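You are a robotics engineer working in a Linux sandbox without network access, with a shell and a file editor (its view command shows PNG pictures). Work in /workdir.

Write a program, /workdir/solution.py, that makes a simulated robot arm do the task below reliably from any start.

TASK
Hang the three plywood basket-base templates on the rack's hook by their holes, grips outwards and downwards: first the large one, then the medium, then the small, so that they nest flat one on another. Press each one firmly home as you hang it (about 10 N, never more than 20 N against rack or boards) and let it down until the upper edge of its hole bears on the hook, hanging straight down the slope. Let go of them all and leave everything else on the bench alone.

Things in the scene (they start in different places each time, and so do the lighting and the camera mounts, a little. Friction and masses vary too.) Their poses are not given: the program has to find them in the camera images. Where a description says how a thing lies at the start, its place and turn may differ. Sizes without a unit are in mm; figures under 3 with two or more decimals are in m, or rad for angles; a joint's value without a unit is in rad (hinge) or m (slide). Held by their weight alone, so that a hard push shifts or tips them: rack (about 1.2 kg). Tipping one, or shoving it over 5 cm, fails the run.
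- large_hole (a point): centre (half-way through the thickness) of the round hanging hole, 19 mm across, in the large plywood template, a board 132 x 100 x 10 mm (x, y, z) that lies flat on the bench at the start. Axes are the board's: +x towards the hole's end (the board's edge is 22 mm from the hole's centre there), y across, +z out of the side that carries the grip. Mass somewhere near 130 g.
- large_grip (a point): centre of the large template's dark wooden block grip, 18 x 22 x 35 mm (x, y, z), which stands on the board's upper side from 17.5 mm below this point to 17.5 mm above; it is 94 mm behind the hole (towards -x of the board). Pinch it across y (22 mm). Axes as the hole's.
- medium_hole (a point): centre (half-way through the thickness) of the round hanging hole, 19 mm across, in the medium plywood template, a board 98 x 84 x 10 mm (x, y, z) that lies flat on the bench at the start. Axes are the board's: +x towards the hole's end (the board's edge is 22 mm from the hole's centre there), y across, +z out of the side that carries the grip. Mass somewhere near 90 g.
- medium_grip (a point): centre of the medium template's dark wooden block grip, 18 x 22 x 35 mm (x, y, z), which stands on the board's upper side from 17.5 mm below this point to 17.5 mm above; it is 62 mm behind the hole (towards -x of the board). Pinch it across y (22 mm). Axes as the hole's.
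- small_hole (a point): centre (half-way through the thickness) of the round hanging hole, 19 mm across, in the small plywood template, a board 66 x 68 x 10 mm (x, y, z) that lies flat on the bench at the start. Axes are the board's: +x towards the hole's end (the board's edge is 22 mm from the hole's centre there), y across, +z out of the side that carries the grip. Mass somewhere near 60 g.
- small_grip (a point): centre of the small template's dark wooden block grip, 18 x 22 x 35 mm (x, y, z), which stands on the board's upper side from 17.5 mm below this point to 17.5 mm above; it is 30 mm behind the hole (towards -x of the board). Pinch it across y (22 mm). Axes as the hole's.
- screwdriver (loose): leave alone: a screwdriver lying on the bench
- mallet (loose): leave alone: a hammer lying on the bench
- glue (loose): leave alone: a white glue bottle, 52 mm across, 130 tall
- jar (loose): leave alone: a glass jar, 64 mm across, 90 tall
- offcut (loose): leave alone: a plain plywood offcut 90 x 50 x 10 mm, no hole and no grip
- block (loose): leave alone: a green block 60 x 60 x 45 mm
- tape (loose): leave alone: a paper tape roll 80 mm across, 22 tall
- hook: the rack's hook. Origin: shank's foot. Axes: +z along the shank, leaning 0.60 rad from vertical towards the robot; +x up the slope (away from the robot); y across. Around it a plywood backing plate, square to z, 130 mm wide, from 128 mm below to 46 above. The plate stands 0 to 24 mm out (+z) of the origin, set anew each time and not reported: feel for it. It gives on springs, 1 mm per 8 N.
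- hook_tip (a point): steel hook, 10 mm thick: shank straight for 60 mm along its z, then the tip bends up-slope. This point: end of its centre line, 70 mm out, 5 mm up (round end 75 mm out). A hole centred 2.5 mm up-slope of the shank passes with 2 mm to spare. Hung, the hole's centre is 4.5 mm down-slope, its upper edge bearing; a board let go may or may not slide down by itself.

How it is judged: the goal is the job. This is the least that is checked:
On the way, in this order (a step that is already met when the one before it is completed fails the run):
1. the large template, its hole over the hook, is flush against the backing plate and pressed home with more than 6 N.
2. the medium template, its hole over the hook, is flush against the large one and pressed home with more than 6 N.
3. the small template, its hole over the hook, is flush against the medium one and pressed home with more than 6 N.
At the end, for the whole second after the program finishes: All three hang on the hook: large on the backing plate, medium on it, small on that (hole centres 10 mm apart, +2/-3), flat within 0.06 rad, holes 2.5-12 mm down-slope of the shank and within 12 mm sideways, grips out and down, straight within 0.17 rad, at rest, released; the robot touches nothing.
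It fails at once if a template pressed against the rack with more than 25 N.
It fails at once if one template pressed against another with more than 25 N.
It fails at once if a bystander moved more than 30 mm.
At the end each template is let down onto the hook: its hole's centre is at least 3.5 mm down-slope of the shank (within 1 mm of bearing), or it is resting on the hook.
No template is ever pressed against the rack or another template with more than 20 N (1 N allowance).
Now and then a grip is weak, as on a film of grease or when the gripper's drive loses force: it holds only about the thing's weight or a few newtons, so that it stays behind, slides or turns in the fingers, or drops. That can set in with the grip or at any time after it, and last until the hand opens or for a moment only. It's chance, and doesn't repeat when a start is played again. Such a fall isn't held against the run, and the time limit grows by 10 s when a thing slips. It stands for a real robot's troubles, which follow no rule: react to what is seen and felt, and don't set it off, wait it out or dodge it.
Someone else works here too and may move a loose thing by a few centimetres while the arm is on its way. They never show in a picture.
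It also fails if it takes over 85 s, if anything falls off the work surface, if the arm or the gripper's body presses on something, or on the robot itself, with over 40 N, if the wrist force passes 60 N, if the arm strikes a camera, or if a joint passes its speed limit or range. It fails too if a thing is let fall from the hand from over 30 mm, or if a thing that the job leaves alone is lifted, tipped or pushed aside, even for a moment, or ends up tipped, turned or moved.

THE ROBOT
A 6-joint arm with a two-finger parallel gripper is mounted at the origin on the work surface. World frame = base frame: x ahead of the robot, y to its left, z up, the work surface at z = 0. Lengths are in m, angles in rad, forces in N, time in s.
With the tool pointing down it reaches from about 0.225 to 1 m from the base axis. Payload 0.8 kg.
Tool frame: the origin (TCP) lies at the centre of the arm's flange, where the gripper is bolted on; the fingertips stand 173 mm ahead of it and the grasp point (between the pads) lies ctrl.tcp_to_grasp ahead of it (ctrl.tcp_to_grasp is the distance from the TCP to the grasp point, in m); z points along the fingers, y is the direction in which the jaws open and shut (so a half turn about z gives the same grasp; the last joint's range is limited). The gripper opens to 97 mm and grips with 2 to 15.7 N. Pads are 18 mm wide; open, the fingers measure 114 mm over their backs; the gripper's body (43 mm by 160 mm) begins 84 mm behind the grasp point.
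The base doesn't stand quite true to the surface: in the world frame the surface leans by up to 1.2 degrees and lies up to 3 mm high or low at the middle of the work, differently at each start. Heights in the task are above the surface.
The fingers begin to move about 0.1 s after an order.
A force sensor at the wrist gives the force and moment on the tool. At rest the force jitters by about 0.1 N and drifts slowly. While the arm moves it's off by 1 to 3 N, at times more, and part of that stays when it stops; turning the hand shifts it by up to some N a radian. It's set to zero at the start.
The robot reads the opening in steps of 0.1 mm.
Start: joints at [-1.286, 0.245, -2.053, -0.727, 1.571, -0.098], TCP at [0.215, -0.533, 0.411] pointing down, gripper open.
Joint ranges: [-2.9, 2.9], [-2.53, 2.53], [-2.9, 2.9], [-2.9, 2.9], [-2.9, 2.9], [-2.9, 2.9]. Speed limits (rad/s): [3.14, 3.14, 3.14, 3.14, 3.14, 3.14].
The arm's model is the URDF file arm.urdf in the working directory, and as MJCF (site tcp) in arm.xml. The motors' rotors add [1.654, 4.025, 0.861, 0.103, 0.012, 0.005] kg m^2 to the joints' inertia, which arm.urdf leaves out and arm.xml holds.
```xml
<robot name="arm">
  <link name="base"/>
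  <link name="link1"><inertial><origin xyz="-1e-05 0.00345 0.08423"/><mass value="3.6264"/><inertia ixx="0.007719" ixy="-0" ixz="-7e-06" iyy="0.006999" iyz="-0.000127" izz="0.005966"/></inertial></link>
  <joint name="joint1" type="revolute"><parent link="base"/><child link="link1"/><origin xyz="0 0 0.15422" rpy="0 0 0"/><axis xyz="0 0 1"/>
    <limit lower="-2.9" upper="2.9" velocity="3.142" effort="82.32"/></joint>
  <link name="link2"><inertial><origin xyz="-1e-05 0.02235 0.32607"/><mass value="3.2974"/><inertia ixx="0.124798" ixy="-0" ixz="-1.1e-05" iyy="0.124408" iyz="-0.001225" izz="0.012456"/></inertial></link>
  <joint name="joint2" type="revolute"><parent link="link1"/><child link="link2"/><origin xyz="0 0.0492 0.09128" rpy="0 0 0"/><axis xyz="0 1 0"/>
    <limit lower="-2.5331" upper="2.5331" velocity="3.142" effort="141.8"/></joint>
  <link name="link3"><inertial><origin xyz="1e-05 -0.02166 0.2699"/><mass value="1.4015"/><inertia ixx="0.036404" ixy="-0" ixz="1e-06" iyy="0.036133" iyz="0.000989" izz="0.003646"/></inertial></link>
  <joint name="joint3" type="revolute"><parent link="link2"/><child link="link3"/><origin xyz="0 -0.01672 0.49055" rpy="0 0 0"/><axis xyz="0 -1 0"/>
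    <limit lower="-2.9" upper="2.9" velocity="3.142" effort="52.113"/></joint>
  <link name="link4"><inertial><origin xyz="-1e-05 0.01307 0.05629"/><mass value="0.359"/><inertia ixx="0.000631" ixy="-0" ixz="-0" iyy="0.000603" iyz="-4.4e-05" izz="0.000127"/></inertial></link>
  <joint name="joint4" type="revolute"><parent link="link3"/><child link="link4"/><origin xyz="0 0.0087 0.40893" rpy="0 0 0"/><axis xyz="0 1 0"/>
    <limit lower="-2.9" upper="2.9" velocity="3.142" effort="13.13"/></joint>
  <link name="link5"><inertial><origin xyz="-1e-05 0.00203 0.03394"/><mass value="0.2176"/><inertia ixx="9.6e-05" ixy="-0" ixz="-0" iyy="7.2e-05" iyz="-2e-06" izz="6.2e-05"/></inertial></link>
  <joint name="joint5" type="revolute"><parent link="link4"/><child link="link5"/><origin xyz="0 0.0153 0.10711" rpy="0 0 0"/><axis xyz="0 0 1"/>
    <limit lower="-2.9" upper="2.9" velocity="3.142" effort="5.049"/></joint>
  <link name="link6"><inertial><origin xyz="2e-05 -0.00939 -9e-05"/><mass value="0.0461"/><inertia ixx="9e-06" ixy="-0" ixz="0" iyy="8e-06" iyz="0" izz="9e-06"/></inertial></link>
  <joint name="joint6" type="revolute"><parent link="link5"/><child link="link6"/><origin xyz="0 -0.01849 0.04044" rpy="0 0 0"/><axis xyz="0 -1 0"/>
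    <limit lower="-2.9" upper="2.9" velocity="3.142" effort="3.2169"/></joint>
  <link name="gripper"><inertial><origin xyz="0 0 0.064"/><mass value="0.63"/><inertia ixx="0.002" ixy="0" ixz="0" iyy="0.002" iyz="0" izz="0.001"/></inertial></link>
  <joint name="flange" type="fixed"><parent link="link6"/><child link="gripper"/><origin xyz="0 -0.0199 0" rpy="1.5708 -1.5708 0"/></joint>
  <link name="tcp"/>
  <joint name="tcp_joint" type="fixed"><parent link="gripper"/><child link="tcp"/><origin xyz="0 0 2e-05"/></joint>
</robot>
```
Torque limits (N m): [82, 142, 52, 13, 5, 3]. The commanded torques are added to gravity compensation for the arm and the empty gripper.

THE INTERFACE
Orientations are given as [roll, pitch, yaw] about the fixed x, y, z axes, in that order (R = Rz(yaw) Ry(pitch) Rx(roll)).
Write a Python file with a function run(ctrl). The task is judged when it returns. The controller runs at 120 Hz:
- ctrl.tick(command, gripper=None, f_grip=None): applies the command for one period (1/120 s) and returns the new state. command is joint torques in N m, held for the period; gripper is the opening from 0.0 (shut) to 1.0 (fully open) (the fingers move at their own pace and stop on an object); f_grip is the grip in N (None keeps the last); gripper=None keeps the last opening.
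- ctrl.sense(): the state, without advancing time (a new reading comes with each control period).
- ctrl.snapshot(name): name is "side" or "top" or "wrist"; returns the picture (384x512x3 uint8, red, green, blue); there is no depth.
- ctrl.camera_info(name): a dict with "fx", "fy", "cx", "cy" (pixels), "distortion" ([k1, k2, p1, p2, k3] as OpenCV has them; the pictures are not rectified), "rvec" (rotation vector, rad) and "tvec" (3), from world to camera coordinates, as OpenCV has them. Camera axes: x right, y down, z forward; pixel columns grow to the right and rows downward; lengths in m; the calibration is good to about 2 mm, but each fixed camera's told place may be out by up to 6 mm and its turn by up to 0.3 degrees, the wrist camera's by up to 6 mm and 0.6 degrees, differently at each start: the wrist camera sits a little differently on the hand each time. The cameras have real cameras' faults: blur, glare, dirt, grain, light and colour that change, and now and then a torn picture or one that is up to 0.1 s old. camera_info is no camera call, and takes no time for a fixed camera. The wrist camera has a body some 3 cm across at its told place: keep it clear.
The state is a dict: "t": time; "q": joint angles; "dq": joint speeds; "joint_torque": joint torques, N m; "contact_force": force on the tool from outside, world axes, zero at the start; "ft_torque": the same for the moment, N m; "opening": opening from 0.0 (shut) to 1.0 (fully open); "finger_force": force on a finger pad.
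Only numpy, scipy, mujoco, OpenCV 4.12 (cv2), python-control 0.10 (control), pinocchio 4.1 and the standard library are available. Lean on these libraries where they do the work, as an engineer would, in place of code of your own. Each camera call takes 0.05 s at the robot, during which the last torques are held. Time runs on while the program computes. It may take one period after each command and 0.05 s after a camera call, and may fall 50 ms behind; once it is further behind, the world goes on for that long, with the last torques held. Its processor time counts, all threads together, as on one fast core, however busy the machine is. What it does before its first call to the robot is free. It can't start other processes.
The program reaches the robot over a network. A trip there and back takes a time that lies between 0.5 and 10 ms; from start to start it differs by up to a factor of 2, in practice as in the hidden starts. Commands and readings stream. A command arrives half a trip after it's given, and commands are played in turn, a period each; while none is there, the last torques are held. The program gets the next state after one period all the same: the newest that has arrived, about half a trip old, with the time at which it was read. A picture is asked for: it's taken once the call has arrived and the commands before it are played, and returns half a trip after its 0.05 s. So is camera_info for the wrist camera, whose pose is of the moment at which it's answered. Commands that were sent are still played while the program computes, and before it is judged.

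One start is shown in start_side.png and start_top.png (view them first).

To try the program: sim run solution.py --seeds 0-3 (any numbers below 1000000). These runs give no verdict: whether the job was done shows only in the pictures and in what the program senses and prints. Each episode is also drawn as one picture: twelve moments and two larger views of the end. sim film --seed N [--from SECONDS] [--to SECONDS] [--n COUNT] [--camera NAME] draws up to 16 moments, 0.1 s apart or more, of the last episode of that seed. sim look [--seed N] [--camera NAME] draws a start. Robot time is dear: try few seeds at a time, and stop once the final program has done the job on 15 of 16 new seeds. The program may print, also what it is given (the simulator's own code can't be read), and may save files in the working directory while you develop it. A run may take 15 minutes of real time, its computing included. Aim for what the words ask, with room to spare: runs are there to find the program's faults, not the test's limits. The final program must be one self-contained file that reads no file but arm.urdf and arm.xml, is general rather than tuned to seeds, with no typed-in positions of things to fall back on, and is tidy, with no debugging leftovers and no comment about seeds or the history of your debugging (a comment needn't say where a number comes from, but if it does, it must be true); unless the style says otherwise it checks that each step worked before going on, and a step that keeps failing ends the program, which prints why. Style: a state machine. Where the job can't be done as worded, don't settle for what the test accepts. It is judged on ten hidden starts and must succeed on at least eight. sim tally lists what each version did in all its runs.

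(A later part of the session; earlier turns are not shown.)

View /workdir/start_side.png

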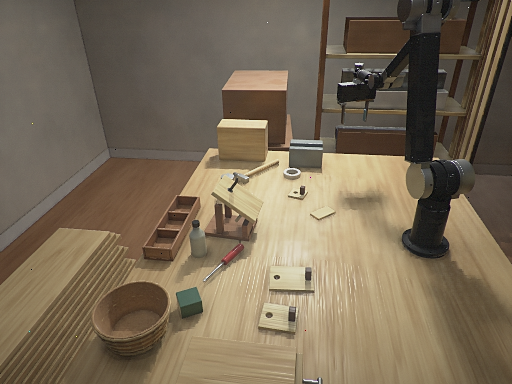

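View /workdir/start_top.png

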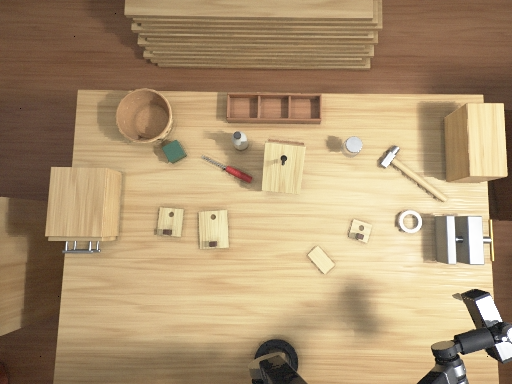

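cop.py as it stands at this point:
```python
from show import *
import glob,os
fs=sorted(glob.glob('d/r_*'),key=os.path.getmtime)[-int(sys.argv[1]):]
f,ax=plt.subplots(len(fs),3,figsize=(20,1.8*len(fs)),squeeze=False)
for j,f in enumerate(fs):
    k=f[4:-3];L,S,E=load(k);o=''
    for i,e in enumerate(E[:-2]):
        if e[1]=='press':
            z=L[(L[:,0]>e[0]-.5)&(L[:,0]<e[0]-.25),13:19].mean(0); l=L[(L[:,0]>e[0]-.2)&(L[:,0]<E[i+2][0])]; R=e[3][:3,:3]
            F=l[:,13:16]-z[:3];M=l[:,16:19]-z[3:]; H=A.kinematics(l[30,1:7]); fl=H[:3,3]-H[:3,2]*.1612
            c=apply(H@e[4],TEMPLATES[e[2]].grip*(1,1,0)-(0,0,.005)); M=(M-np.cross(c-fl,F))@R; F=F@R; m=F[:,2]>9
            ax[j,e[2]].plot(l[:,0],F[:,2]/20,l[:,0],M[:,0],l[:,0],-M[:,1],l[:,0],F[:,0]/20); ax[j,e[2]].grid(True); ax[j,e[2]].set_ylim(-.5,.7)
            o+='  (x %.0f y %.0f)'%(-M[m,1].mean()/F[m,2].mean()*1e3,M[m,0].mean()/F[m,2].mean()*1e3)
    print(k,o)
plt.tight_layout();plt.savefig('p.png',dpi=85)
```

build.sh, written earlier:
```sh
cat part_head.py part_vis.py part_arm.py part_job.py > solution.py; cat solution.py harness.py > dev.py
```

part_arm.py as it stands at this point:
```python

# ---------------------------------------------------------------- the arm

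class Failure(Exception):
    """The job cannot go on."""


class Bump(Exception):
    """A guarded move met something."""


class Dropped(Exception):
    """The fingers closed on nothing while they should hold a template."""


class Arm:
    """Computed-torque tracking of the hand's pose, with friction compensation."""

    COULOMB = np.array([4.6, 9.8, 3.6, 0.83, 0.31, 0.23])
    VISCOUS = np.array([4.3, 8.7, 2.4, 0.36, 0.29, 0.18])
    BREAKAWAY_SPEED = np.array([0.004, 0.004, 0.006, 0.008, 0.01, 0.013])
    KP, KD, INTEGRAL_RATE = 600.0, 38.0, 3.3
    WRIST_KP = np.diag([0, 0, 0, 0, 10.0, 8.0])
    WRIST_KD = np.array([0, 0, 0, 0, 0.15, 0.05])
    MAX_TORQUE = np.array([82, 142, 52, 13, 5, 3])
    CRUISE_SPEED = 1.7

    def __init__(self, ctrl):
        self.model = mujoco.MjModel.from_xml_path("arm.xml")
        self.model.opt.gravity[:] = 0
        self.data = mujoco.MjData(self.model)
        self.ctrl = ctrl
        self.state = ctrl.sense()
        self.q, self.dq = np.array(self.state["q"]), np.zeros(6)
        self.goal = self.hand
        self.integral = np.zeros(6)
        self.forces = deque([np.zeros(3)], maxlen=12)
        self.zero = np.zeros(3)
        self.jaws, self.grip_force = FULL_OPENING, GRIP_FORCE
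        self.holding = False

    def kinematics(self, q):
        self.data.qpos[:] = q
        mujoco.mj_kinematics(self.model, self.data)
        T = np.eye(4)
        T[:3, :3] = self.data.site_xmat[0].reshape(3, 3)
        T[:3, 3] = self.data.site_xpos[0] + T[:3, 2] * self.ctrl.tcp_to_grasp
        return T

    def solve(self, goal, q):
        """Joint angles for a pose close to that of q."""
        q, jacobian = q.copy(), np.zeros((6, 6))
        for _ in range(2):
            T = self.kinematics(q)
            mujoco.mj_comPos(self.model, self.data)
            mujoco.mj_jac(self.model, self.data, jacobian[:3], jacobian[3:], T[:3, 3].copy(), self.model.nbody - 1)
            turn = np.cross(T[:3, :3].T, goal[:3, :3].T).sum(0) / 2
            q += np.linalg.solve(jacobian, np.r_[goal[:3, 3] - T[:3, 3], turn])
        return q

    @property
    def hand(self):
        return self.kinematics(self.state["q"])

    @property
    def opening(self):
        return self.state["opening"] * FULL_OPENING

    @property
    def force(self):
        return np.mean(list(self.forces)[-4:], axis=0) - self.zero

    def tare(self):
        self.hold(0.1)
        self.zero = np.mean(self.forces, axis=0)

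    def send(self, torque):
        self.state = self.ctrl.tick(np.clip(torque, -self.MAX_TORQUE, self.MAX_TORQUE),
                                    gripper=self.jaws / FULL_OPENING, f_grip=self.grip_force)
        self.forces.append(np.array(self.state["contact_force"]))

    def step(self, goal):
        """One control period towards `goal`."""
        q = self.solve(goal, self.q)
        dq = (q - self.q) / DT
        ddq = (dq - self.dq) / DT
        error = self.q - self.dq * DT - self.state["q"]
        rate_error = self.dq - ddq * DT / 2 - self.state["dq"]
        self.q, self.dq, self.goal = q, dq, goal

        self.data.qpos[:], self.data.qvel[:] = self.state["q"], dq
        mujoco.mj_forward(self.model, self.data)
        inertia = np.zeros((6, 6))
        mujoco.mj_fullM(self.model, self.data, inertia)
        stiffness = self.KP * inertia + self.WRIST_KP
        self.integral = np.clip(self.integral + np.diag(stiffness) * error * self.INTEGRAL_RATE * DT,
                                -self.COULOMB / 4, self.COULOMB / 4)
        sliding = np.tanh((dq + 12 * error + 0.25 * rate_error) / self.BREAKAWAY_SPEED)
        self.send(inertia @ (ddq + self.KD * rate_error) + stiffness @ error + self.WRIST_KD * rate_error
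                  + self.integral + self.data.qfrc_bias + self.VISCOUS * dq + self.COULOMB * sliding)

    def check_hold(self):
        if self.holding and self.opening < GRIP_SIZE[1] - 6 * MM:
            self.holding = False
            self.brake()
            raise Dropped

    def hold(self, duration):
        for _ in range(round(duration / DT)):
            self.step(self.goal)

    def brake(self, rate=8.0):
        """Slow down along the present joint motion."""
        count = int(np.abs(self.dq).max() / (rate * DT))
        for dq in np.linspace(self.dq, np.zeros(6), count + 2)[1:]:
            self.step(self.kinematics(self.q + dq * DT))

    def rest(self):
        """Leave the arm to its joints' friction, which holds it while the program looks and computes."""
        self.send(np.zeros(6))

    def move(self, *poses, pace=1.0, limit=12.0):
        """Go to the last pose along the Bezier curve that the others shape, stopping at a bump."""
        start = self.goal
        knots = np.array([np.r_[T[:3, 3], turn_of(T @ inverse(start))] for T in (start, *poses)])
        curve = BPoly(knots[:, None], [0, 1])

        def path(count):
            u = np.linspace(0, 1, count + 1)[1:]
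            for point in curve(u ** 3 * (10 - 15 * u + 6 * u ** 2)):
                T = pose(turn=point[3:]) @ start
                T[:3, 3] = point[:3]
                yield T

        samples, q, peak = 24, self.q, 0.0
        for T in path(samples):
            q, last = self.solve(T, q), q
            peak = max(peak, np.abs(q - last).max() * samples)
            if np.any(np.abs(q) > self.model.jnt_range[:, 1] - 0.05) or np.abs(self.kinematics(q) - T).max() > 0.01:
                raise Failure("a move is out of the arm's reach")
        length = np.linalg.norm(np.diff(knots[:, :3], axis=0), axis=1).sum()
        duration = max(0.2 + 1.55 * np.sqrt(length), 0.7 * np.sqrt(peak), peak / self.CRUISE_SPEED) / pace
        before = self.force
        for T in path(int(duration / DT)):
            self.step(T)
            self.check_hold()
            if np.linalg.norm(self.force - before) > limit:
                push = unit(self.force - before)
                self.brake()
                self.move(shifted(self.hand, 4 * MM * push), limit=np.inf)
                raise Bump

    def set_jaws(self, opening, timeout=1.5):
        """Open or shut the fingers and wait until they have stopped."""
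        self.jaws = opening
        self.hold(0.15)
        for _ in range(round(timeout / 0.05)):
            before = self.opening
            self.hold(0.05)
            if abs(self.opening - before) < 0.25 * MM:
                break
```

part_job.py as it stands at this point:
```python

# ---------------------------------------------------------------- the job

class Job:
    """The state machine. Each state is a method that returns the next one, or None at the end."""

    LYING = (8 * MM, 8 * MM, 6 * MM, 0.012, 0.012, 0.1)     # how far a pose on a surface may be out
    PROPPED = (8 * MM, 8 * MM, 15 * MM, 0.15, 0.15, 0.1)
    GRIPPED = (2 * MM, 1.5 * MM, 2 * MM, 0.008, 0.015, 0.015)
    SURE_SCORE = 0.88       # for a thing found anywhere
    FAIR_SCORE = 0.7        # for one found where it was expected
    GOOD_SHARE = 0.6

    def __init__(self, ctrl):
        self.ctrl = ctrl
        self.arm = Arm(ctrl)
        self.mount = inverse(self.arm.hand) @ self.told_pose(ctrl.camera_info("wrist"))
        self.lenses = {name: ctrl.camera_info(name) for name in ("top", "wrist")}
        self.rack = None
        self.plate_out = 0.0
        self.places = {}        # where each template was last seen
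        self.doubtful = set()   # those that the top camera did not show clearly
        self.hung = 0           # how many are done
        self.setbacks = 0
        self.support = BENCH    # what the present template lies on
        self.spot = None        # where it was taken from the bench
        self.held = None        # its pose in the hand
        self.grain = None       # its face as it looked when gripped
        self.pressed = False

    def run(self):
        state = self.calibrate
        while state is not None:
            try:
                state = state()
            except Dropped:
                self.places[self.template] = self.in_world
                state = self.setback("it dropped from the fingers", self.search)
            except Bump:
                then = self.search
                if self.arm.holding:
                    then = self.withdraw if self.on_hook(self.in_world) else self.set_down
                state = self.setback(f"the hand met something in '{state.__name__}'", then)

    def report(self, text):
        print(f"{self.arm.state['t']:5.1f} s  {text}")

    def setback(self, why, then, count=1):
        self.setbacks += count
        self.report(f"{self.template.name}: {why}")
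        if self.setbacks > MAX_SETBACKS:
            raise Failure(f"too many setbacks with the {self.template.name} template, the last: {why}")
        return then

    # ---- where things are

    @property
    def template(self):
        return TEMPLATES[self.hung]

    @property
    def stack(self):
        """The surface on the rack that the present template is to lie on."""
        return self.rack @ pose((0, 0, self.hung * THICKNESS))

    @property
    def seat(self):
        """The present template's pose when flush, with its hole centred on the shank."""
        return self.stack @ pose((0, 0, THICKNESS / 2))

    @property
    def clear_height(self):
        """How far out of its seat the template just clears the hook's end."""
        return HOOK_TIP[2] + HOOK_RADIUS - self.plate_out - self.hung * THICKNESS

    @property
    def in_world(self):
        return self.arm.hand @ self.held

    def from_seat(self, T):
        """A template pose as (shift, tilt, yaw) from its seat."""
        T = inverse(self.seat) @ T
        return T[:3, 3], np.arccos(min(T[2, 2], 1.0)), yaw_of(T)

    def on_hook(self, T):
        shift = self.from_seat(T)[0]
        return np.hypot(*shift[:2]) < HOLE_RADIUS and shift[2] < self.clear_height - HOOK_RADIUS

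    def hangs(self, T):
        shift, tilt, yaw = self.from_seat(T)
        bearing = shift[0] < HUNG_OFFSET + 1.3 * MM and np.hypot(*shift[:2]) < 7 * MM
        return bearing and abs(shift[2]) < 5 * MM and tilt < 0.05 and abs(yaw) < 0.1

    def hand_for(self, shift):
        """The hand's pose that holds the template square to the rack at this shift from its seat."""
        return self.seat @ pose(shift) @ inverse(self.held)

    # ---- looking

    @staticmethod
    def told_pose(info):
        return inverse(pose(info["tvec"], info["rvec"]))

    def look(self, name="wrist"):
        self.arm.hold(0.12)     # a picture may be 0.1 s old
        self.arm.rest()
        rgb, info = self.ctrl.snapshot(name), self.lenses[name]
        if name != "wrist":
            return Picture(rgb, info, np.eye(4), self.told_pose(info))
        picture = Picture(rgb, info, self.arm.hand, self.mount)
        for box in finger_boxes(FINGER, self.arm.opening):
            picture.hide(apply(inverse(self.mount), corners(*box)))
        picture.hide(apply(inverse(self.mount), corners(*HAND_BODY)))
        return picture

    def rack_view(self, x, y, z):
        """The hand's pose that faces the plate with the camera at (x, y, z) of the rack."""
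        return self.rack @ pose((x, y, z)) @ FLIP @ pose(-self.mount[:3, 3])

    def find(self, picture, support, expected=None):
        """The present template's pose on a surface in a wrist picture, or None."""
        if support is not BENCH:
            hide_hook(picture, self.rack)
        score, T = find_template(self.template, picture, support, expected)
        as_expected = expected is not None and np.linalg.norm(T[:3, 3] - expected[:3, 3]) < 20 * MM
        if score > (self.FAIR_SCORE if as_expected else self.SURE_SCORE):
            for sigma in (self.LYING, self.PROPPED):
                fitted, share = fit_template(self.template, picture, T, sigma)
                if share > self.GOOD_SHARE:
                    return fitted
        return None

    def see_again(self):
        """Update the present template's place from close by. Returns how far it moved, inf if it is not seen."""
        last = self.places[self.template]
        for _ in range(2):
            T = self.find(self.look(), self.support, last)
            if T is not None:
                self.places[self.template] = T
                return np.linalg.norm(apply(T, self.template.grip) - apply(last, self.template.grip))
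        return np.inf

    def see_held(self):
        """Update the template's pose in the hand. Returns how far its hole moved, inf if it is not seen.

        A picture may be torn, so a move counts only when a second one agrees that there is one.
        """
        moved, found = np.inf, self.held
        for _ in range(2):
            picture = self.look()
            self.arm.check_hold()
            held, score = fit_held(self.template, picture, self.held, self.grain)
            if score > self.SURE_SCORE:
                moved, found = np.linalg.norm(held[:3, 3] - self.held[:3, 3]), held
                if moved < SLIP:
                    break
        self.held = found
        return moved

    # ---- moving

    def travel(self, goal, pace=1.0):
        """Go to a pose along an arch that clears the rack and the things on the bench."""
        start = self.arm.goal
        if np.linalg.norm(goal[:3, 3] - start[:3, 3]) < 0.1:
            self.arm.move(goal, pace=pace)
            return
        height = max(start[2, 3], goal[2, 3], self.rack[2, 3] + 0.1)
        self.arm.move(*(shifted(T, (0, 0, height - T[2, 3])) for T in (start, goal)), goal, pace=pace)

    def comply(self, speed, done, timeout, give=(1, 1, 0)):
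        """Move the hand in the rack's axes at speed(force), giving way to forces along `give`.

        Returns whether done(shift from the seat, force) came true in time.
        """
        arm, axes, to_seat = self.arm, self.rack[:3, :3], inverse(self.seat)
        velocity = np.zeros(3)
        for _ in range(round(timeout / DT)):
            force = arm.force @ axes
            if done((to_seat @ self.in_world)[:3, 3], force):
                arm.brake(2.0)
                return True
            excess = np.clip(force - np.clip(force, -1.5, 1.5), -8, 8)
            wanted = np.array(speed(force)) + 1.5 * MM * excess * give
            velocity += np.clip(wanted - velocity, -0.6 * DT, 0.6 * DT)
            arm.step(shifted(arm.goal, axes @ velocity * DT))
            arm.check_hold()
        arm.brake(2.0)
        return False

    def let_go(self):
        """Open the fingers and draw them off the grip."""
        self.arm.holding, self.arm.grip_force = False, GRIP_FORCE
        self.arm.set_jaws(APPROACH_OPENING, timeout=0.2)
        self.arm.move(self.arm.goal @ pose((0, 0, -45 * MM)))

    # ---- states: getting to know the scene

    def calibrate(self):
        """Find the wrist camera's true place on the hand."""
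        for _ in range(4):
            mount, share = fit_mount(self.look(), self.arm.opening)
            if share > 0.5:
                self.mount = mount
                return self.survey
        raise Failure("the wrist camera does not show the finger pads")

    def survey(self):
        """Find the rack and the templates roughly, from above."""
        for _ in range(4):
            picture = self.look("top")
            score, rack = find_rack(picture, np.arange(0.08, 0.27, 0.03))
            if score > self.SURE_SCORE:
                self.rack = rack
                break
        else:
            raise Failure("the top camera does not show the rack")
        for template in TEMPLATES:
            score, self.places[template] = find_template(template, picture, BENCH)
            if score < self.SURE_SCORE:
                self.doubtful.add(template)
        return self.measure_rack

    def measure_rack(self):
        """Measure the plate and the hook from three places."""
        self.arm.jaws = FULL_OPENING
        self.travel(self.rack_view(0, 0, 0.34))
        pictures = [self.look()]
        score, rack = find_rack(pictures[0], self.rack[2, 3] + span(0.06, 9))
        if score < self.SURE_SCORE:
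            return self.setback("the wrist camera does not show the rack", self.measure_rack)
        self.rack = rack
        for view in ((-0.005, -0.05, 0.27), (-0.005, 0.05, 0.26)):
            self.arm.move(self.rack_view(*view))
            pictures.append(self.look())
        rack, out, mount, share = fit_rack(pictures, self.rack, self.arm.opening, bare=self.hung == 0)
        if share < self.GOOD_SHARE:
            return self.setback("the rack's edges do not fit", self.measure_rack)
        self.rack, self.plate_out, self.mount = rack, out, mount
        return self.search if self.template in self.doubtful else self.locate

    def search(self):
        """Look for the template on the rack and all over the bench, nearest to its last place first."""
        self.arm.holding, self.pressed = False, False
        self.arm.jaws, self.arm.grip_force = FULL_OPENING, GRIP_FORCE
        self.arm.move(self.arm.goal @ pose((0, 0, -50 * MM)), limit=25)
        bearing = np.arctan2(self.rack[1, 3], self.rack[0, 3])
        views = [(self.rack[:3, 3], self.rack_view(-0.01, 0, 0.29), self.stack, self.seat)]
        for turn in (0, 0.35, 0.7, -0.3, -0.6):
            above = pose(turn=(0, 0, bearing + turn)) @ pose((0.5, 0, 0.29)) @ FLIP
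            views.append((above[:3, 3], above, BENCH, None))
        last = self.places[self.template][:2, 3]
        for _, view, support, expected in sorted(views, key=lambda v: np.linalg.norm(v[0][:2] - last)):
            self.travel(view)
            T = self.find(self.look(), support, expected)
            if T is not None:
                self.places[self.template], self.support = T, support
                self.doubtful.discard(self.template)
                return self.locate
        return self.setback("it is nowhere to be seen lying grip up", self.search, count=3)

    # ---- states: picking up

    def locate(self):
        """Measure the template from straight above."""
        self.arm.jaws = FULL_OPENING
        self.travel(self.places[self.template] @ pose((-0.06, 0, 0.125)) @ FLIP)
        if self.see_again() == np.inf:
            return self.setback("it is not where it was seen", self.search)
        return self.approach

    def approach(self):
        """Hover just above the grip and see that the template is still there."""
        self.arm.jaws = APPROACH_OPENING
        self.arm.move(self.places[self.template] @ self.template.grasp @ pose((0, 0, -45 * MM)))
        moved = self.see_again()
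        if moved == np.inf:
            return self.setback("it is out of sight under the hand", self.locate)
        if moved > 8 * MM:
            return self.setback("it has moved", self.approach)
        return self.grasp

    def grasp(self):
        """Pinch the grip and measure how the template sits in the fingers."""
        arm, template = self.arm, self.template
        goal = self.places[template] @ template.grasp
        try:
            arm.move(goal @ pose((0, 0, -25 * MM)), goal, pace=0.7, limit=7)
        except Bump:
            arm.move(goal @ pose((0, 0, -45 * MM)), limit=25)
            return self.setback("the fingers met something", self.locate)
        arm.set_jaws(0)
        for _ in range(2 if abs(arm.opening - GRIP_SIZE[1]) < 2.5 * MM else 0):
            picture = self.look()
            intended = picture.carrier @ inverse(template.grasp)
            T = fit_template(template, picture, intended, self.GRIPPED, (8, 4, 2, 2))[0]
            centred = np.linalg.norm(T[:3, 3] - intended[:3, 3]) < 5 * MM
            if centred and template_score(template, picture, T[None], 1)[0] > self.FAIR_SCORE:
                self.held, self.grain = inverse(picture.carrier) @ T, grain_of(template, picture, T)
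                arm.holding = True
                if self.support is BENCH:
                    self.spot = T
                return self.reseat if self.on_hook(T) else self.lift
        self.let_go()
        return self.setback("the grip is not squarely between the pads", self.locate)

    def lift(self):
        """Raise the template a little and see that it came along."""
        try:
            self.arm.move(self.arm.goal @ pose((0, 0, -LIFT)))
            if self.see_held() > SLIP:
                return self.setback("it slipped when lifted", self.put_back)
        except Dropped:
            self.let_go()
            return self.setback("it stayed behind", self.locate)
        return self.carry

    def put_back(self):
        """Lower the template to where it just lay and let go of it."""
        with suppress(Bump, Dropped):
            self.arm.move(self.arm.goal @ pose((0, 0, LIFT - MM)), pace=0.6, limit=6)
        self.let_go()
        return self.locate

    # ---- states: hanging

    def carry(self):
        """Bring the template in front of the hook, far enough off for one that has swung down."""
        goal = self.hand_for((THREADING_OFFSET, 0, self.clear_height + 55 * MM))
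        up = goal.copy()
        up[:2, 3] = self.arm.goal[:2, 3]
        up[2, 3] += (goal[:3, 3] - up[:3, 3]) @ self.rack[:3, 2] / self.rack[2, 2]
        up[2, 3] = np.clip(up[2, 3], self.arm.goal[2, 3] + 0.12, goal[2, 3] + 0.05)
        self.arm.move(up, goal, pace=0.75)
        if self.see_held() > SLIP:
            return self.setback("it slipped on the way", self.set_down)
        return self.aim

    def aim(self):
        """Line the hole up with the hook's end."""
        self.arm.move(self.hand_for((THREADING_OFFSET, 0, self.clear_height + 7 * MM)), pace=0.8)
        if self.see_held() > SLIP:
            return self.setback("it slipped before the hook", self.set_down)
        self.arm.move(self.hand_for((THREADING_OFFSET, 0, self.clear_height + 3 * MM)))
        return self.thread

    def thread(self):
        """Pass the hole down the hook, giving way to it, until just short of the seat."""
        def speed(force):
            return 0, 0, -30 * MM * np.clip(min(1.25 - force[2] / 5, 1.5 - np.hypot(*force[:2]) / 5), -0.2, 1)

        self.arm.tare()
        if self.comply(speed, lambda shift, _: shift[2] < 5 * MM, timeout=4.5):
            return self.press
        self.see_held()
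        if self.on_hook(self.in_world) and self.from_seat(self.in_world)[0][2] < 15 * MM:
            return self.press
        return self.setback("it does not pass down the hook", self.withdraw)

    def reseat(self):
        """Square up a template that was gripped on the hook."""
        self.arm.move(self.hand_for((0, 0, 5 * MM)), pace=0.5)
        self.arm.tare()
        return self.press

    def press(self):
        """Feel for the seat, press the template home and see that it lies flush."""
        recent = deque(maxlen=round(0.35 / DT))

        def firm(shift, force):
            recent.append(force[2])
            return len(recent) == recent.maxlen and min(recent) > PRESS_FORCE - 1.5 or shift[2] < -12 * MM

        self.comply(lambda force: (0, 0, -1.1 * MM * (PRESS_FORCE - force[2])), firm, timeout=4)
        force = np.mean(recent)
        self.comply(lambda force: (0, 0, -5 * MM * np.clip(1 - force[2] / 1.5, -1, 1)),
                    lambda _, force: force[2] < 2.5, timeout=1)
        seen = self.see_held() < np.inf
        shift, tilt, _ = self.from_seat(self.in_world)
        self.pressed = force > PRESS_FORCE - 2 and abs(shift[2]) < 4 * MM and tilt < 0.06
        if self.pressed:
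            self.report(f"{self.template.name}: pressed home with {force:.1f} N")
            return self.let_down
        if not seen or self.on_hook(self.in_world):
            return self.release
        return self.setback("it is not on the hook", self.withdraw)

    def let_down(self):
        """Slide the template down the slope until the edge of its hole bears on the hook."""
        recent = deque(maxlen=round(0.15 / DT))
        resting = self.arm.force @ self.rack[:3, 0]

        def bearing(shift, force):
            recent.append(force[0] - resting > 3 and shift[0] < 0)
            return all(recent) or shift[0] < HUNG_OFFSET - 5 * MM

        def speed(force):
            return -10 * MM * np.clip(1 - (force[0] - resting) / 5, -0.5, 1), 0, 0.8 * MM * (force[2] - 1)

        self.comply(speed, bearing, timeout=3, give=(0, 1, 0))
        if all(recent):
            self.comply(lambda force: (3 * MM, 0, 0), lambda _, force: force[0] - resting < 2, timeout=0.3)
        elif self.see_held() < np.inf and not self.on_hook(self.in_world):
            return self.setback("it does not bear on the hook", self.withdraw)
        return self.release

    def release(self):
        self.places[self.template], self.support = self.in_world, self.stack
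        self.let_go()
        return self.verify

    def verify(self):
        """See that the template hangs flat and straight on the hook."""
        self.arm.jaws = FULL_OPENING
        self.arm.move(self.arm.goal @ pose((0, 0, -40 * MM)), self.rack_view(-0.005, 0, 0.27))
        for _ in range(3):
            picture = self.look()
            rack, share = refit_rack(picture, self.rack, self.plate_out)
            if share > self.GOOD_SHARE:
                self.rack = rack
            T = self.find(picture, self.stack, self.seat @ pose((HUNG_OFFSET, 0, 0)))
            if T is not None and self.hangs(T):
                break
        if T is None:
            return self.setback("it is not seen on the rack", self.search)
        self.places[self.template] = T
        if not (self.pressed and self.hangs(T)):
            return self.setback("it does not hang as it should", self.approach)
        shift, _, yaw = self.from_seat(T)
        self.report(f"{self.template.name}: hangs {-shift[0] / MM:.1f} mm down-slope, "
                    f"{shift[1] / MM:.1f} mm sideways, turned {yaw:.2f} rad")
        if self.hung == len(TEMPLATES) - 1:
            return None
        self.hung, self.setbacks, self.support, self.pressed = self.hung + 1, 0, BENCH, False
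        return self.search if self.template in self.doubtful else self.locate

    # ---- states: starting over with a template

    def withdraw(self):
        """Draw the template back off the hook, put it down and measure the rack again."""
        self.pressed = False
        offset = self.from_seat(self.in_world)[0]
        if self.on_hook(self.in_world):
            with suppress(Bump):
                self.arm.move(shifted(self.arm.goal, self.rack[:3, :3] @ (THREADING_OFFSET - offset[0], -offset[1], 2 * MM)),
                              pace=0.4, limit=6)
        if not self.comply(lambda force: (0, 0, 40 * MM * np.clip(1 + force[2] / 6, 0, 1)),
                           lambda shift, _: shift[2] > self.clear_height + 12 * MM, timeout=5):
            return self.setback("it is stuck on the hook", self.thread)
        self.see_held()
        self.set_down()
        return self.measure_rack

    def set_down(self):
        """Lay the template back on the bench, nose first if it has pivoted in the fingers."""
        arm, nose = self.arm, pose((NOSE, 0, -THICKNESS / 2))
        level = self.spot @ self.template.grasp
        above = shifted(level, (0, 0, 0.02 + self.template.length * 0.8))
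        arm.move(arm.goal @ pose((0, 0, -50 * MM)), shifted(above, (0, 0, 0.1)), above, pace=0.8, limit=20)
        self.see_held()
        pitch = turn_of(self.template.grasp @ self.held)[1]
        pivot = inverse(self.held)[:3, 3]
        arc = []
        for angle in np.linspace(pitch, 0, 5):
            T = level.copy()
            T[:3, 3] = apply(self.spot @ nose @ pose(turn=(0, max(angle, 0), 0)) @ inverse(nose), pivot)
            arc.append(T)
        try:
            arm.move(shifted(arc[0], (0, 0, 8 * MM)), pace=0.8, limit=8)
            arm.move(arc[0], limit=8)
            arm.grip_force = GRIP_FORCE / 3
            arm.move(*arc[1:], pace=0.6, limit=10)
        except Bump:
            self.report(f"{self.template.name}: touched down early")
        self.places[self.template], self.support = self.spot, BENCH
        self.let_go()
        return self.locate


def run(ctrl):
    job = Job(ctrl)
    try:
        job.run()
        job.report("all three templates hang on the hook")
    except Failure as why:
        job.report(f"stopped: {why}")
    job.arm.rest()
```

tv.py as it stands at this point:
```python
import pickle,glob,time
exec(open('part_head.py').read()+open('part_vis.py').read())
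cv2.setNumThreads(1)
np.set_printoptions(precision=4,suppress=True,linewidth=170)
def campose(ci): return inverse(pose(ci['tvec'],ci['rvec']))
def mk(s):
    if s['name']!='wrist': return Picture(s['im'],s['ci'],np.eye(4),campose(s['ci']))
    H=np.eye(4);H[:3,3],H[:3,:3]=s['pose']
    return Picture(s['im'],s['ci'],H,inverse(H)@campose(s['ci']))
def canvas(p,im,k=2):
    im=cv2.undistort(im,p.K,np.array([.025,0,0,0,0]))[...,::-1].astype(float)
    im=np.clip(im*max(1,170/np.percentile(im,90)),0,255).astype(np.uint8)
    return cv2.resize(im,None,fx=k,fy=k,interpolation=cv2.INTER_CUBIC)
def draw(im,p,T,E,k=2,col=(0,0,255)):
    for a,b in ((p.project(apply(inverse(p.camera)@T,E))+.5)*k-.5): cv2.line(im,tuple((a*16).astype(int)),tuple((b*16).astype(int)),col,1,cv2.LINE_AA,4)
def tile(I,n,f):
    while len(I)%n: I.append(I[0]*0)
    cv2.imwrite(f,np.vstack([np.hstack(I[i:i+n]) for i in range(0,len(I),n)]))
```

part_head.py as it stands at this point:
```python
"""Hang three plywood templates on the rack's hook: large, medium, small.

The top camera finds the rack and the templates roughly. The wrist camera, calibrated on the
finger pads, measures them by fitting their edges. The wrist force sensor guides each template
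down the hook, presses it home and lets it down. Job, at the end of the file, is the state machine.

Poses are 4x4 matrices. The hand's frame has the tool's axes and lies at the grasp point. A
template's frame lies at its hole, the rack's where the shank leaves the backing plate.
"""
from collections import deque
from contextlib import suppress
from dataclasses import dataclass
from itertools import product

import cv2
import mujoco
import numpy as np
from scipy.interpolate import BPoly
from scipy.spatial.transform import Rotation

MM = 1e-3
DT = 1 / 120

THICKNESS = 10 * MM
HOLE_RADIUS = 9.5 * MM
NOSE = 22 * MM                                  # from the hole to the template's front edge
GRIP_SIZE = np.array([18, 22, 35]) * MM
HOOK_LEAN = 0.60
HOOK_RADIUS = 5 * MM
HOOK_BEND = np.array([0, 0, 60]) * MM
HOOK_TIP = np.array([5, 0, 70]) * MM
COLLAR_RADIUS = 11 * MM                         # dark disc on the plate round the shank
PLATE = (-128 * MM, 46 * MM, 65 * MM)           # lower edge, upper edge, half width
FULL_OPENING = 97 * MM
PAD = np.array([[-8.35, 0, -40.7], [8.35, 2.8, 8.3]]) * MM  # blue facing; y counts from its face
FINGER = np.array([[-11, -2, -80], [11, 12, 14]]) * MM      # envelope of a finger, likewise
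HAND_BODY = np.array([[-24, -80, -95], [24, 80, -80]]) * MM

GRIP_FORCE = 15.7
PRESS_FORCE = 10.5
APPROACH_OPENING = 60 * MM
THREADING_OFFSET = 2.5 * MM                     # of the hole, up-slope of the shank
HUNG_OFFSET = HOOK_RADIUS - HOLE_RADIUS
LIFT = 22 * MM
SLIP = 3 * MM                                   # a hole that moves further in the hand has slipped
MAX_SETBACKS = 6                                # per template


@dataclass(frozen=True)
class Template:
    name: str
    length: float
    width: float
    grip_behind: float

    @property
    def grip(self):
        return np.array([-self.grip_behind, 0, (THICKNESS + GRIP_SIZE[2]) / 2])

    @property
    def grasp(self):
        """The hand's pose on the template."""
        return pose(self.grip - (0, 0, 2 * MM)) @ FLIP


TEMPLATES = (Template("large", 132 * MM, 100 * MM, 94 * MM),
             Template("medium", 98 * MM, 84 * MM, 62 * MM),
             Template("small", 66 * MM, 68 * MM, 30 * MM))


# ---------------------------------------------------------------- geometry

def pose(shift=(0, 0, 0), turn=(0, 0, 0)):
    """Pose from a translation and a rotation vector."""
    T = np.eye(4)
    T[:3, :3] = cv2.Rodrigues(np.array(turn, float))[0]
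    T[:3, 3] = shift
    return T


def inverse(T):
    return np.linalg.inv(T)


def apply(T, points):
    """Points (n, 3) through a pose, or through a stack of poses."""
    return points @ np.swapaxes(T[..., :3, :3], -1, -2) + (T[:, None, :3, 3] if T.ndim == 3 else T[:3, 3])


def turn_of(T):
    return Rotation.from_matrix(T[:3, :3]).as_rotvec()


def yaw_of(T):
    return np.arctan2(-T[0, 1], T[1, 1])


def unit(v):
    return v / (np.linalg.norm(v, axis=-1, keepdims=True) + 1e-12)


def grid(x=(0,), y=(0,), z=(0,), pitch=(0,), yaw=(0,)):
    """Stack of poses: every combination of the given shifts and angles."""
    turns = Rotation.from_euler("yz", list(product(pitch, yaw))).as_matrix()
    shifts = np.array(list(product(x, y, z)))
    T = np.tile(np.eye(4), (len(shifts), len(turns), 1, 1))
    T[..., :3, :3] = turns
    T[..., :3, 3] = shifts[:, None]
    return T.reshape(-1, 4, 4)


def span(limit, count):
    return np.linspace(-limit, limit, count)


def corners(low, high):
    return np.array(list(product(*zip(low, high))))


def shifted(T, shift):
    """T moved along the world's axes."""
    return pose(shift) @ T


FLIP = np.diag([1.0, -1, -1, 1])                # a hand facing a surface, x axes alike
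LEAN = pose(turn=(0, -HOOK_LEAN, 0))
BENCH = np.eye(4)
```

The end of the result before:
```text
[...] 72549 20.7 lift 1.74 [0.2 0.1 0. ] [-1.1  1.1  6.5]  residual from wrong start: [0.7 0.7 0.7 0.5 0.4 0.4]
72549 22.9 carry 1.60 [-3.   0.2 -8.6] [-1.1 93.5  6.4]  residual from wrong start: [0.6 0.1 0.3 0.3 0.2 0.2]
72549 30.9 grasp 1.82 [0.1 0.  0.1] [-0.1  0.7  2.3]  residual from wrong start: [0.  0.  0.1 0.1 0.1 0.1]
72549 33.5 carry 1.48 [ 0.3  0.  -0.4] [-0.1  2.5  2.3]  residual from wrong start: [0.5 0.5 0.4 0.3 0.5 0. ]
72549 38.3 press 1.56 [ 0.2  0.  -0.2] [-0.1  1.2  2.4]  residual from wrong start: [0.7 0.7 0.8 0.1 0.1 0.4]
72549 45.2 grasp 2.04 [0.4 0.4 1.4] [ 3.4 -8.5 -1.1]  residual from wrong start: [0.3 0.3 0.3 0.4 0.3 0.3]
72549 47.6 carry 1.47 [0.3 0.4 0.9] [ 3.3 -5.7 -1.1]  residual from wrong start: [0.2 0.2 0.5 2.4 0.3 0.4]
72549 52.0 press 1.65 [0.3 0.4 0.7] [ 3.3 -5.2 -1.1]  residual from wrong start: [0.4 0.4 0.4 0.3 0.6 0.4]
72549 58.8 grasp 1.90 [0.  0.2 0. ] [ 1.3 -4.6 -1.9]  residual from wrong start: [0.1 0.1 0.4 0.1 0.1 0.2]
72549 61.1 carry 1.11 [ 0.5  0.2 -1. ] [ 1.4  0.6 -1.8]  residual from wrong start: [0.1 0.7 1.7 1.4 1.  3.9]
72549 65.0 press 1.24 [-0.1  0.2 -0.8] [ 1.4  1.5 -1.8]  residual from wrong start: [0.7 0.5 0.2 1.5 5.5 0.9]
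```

```bash
cd /workdir; python - <<'E'
s=open('part_arm.py').read()
s=s.replace('''        self.forces = deque([np.zeros(3)], maxlen=12)
        self.zero = np.zeros(3)''','''        self.wrenches = deque([np.zeros(6)], maxlen=12)
        self.zero = np.zeros(6)''')
s=s.replace('''    @property
    def force(self):
        return np.mean(list(self.forces)[-4:], axis=0) - self.zero
''','''    @property
    def wrench(self):
        return np.mean(list(self.wrenches)[-4:], axis=0) - self.zero

    @property
    def force(self):
        return self.wrench[:3]

    def moment_about(self, point):
        wrench, flange = self.wrench, apply(self.hand, np.array([0, 0, -self.ctrl.tcp_to_grasp]))
        return wrench[3:] - np.cross(point - flange, wrench[:3])
''').replace("np.mean(self.forces, axis=0)","np.mean(self.wrenches, axis=0)").replace('self.forces.append(np.array(self.state["contact_force"]))','self.wrenches.append(np.r_[self.state["contact_force"], self.state["ft_torque"]])')
open('part_arm.py','w').write(s)
s=open('part_job.py').read()
def rep(a,b,new):
    global s
    s=s.replace(s[s.index(a):s.index(b)],new)
rep("    def comply","    def let_go",'''    def tipping(self):
        """A point on the held template's underside, below the grip, and the moment that tips it there."""
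        point = apply(self.in_world, np.array([4 * MM - self.template.grip_behind, 0, -THICKNESS / 2]))
        moment, normal = self.arm.moment_about(point), self.rack[:3, 2]
        return point, moment - normal * (moment @ normal)

    def comply(self, speed, done, timeout, give=(1, 1, 0), level=False):
        """Move the hand in the rack's axes at speed(force), giving way to forces along `give`.

        With `level` it also tips until the template bears evenly.
        Returns whether done(shift from the seat, force) came true in time.
        """
        arm, axes, to_seat = self.arm, self.rack[:3, :3], inverse(self.seat)
        velocity, spin = np.zeros(3), np.zeros(3)
        for _ in range(round(timeout / DT)):
            force = arm.force @ axes
            if done((to_seat @ self.in_world)[:3, 3], force):
                arm.brake(2.0)
                return True
            excess = np.clip(force - np.clip(force, -1.5, 1.5), -8, 8)
            wanted = np.array(speed(force)) + 1.5 * MM * excess * give
            velocity += np.clip(wanted - velocity, -0.6 * DT, 0.6 * DT)
            goal = shifted(arm.goal, axes @ velocity * DT)
            if level:
                point, moment = self.tipping()
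                spin += 0.3 * (0.16 * np.clip(moment, -0.5, 0.5) * (force[2] > 2) - spin)
                goal = pose(point, spin * DT) @ pose(-point) @ goal
            arm.step(goal)
            arm.check_hold()
        arm.brake(2.0)
        return False

''')
rep("    def press(","    def let_down",'''    def press(self):
        """Feel for the seat, press the template home, level it and see that it lies flush."""
        recent = deque(maxlen=round(0.35 / DT))

        def home(shift, force):
            recent.append((force[2], np.linalg.norm(self.tipping()[1])))
            push, tipping = np.transpose(recent)
            firm = len(recent) == recent.maxlen and push.min() > PRESS_FORCE - 1.5
            return (firm and tipping.mean() < 0.12) or shift[2] < -12 * MM

        self.comply(lambda force: (0, 0, -1.1 * MM * (PRESS_FORCE - force[2])), home, timeout=4, level=True)
        push = np.mean(recent, axis=0)[0]
        self.comply(lambda force: (0, 0, -5 * MM * np.clip(1 - force[2] / 1.5, -1, 1)),
                    lambda _, force: force[2] < 2.5, timeout=1)
        seen = self.see_held() < np.inf
        shift, tilt, _ = self.from_seat(self.in_world)
        flush = abs(shift[2]) < (4 * MM if self.hung else 8 * MM) and tilt < 0.06
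        self.pressed = flush and push > PRESS_FORCE - 2
        if not self.pressed:
            if seen and not self.on_hook(self.in_world):
                return self.setback("it is not on the hook", self.withdraw)
            return self.release
        if self.hung == 0:      # the plate is where it was felt
            self.rack, self.plate_out = self.rack @ pose((0, 0, shift[2])), self.plate_out + shift[2]
        self.report(f"{self.template.name}: pressed home with {push:.1f} N")
        return self.let_down

''')
s=s.replace('''    def release(self):
''','''    def release(self):
        """Take the load off the fingertips, so that they drag nothing along, and let go."""
        self.arm.move(self.arm.goal @ pose((0, 0, -MM)))
''')
s=s.replace("lambda shift, _: shift[2] < 5 * MM","lambda shift, _: shift[2] < 6 * MM")
rep("        up = goal.copy()","    def aim",'''        if self.support is BENCH:
            up = goal.copy()
            up[:3, 3] = self.arm.goal[:3, 3]
            level_with_goal = (goal[:3, 3] - up[:3, 3]) @ self.rack[:3, 2] / self.rack[2, 2]
            up[2, 3] = min(up[2, 3] + max(level_with_goal, 0.12), goal[2, 3] + 0.05)
        else:
            up = self.arm.goal @ pose((0, 0, -0.2))
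        self.arm.move(up, goal, pace=0.75)
        moved = self.see_held()
        if moved < SLIP:
            return self.aim
        error = self.template.grasp @ self.held
        slid = np.linalg.norm(apply(error, self.template.grip) - self.template.grip)
        slight = moved < np.inf and slid < 4 * MM and abs(turn_of(error)[1]) < 0.12
        return self.setback("it slipped on the way", self.aim if slight else self.set_down)

''')
open('part_job.py','w').write(s)
s=open('part_head.py').read()
s=s.replace("self.grip - (0, 0, 2 * MM)","self.grip - (0, 0, MM)")
open('part_head.py','w').write(s)
E
sh build.sh
cat > inj.py <<'E'
import sys
s=open('dev.py').read()
s=s.replace('#EXTRA','''
PLAN=%s
class _proxy:
    """injects (template, state, delay, kind) once each"""
    def __init__(s,c): s.c=c; s.tcp_to_grasp=c.tcp_to_grasp; s.plan=list(PLAN); s.on=None
    def __getattr__(s,n): return getattr(s.c,n)
    def tick(s,tq,gripper=None,f_grip=None):
        t=s.c.sense()['t']
        for p in s.plan:
            if _EV and _EV[-1][2]==p[0] and _EV[-1][1]==p[1] and t>_EV[-1][0]+p[2]: s.on=(p[3],t); s.plan.remove(p); print('INJECT',p,t); break
        if s.on and gripper>.3: s.on=None
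        if s.on:
            if s.on[0]=='drop':
                if t<s.on[1]+.3: gripper=.26
            else: f_grip=2.
        return s.c.tick(tq,gripper=gripper,f_grip=f_grip)
'''%sys.argv[1])
open('devi.py','w').write(s)
E
python inj.py "[(0,'carry',.2,'weak'),(1,'thread',.9,'drop')]"; sim run devi.py --seeds 7 | grep -v drawn
python inj.py "[(0,'carry',.8,'drop'),(2,'carry',.9,'drop')]"; sim run devi.py --seeds 4 | grep -v drawn
python inj.py "[(0,'thread',.5,'weak'),(2,'aim',.5,'drop')]"; sim run devi.py --seeds 5 | grep -v drawn; python cop.py 3
```

```text
seed 7: ran (63.54 s, 0.83 s of it while the program computed)
  peaks (forces smoothed over 0.04 s; joint_speed as a share of its limit): {'wrist_N': 9.79, 'joint_speed': 0.55}
  printed:
    key 7050
    INJECT (0, 'carry', 0.2, 'weak') 10.0667
     11.7 s  large: it slipped on the way
     28.7 s  large: pressed home with 9.4 N
     31.5 s  large: hangs 4.5 mm down-slope, -0.3 mm sideways, turned 0.01 rad
    INJECT (1, 'thread', 0.9, 'drop') 40.1833
     45.2 s  medium: pressed home with 10.0 N
     47.6 s  medium: hangs 4.2 mm down-slope, -0.2 mm sideways, turned -0.00 rad
     59.3 s  small: pressed home with 9.2 N
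     62.1 s  small: hangs 4.0 mm down-slope, 0.4 mm sideways, turned 0.01 rad
     62.1 s  all three templates hang on the hook
1 run
seed 4: ran (39.85 s, 2.2 s of it while the program computed)
  peaks (forces smoothed over 0.04 s; joint_speed as a share of its limit): {'wrist_N': 2.25, 'joint_speed': 0.55}
  printed:
    key 86072
    INJECT (0, 'carry', 0.8, 'drop') 10.6833
     11.2 s  large: it dropped from the fingers
     18.1 s  large: it is not where it was seen
     22.4 s  large: it is not where it was seen
     25.4 s  large: it is not where it was seen
     29.8 s  large: it is not where it was seen
     34.2 s  large: it is not where it was seen
     38.5 s  large: it is not where it was seen
     38.5 s  stopped: too many setbacks with the large template, the last: it is not where it was seen
1 run
seed 5: ran (66.19 s, 1.0 s of it while the program computed)
  peaks (forces smoothed over 0.04 s; joint_speed as a share of its limit): {'wrist_N': 8.82, 'joint_speed': 0.55}
  printed:
    key 58621
    INJECT (0, 'thread', 0.5, 'weak') 13.625
     18.7 s  large: pressed home with 9.6 N
     21.7 s  large: hangs 4.5 mm down-slope, 0.1 mm sideways, turned 0.00 rad
     33.3 s  medium: pressed home with 9.3 N
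     36.2 s  medium: hangs 4.5 mm down-slope, -0.7 mm sideways, turned -0.00 rad
    INJECT (2, 'aim', 0.5, 'drop') 43.425
     44.0 s  small: it dropped from the fingers
     53.6 s  small: it is nowhere to be seen lying grip up
     64.8 s  small: it is nowhere to be seen lying grip up
     64.8 s  stopped: too many setbacks with the small template, the last: it is nowhere to be seen lying grip up
1 run
7050   (x 1 y 1)  (x nan y nan)  (x -12 y -3)
86072 
58621   (x nan y nan)  (x 1 y 7)
/workdir/cop.py:13: RuntimeWarning: Mean of empty slice.
  o+='  (x %.0f y %.0f)'%(-M[m,1].mean()/F[m,2].mean()*1e3,M[m,0].mean()/F[m,2].mean()*1e3)
numpy/_core/_methods.py:144: RuntimeWarning: invalid value encountered in scalar divide
  ret = ret.dtype.type(ret / rcount)
```

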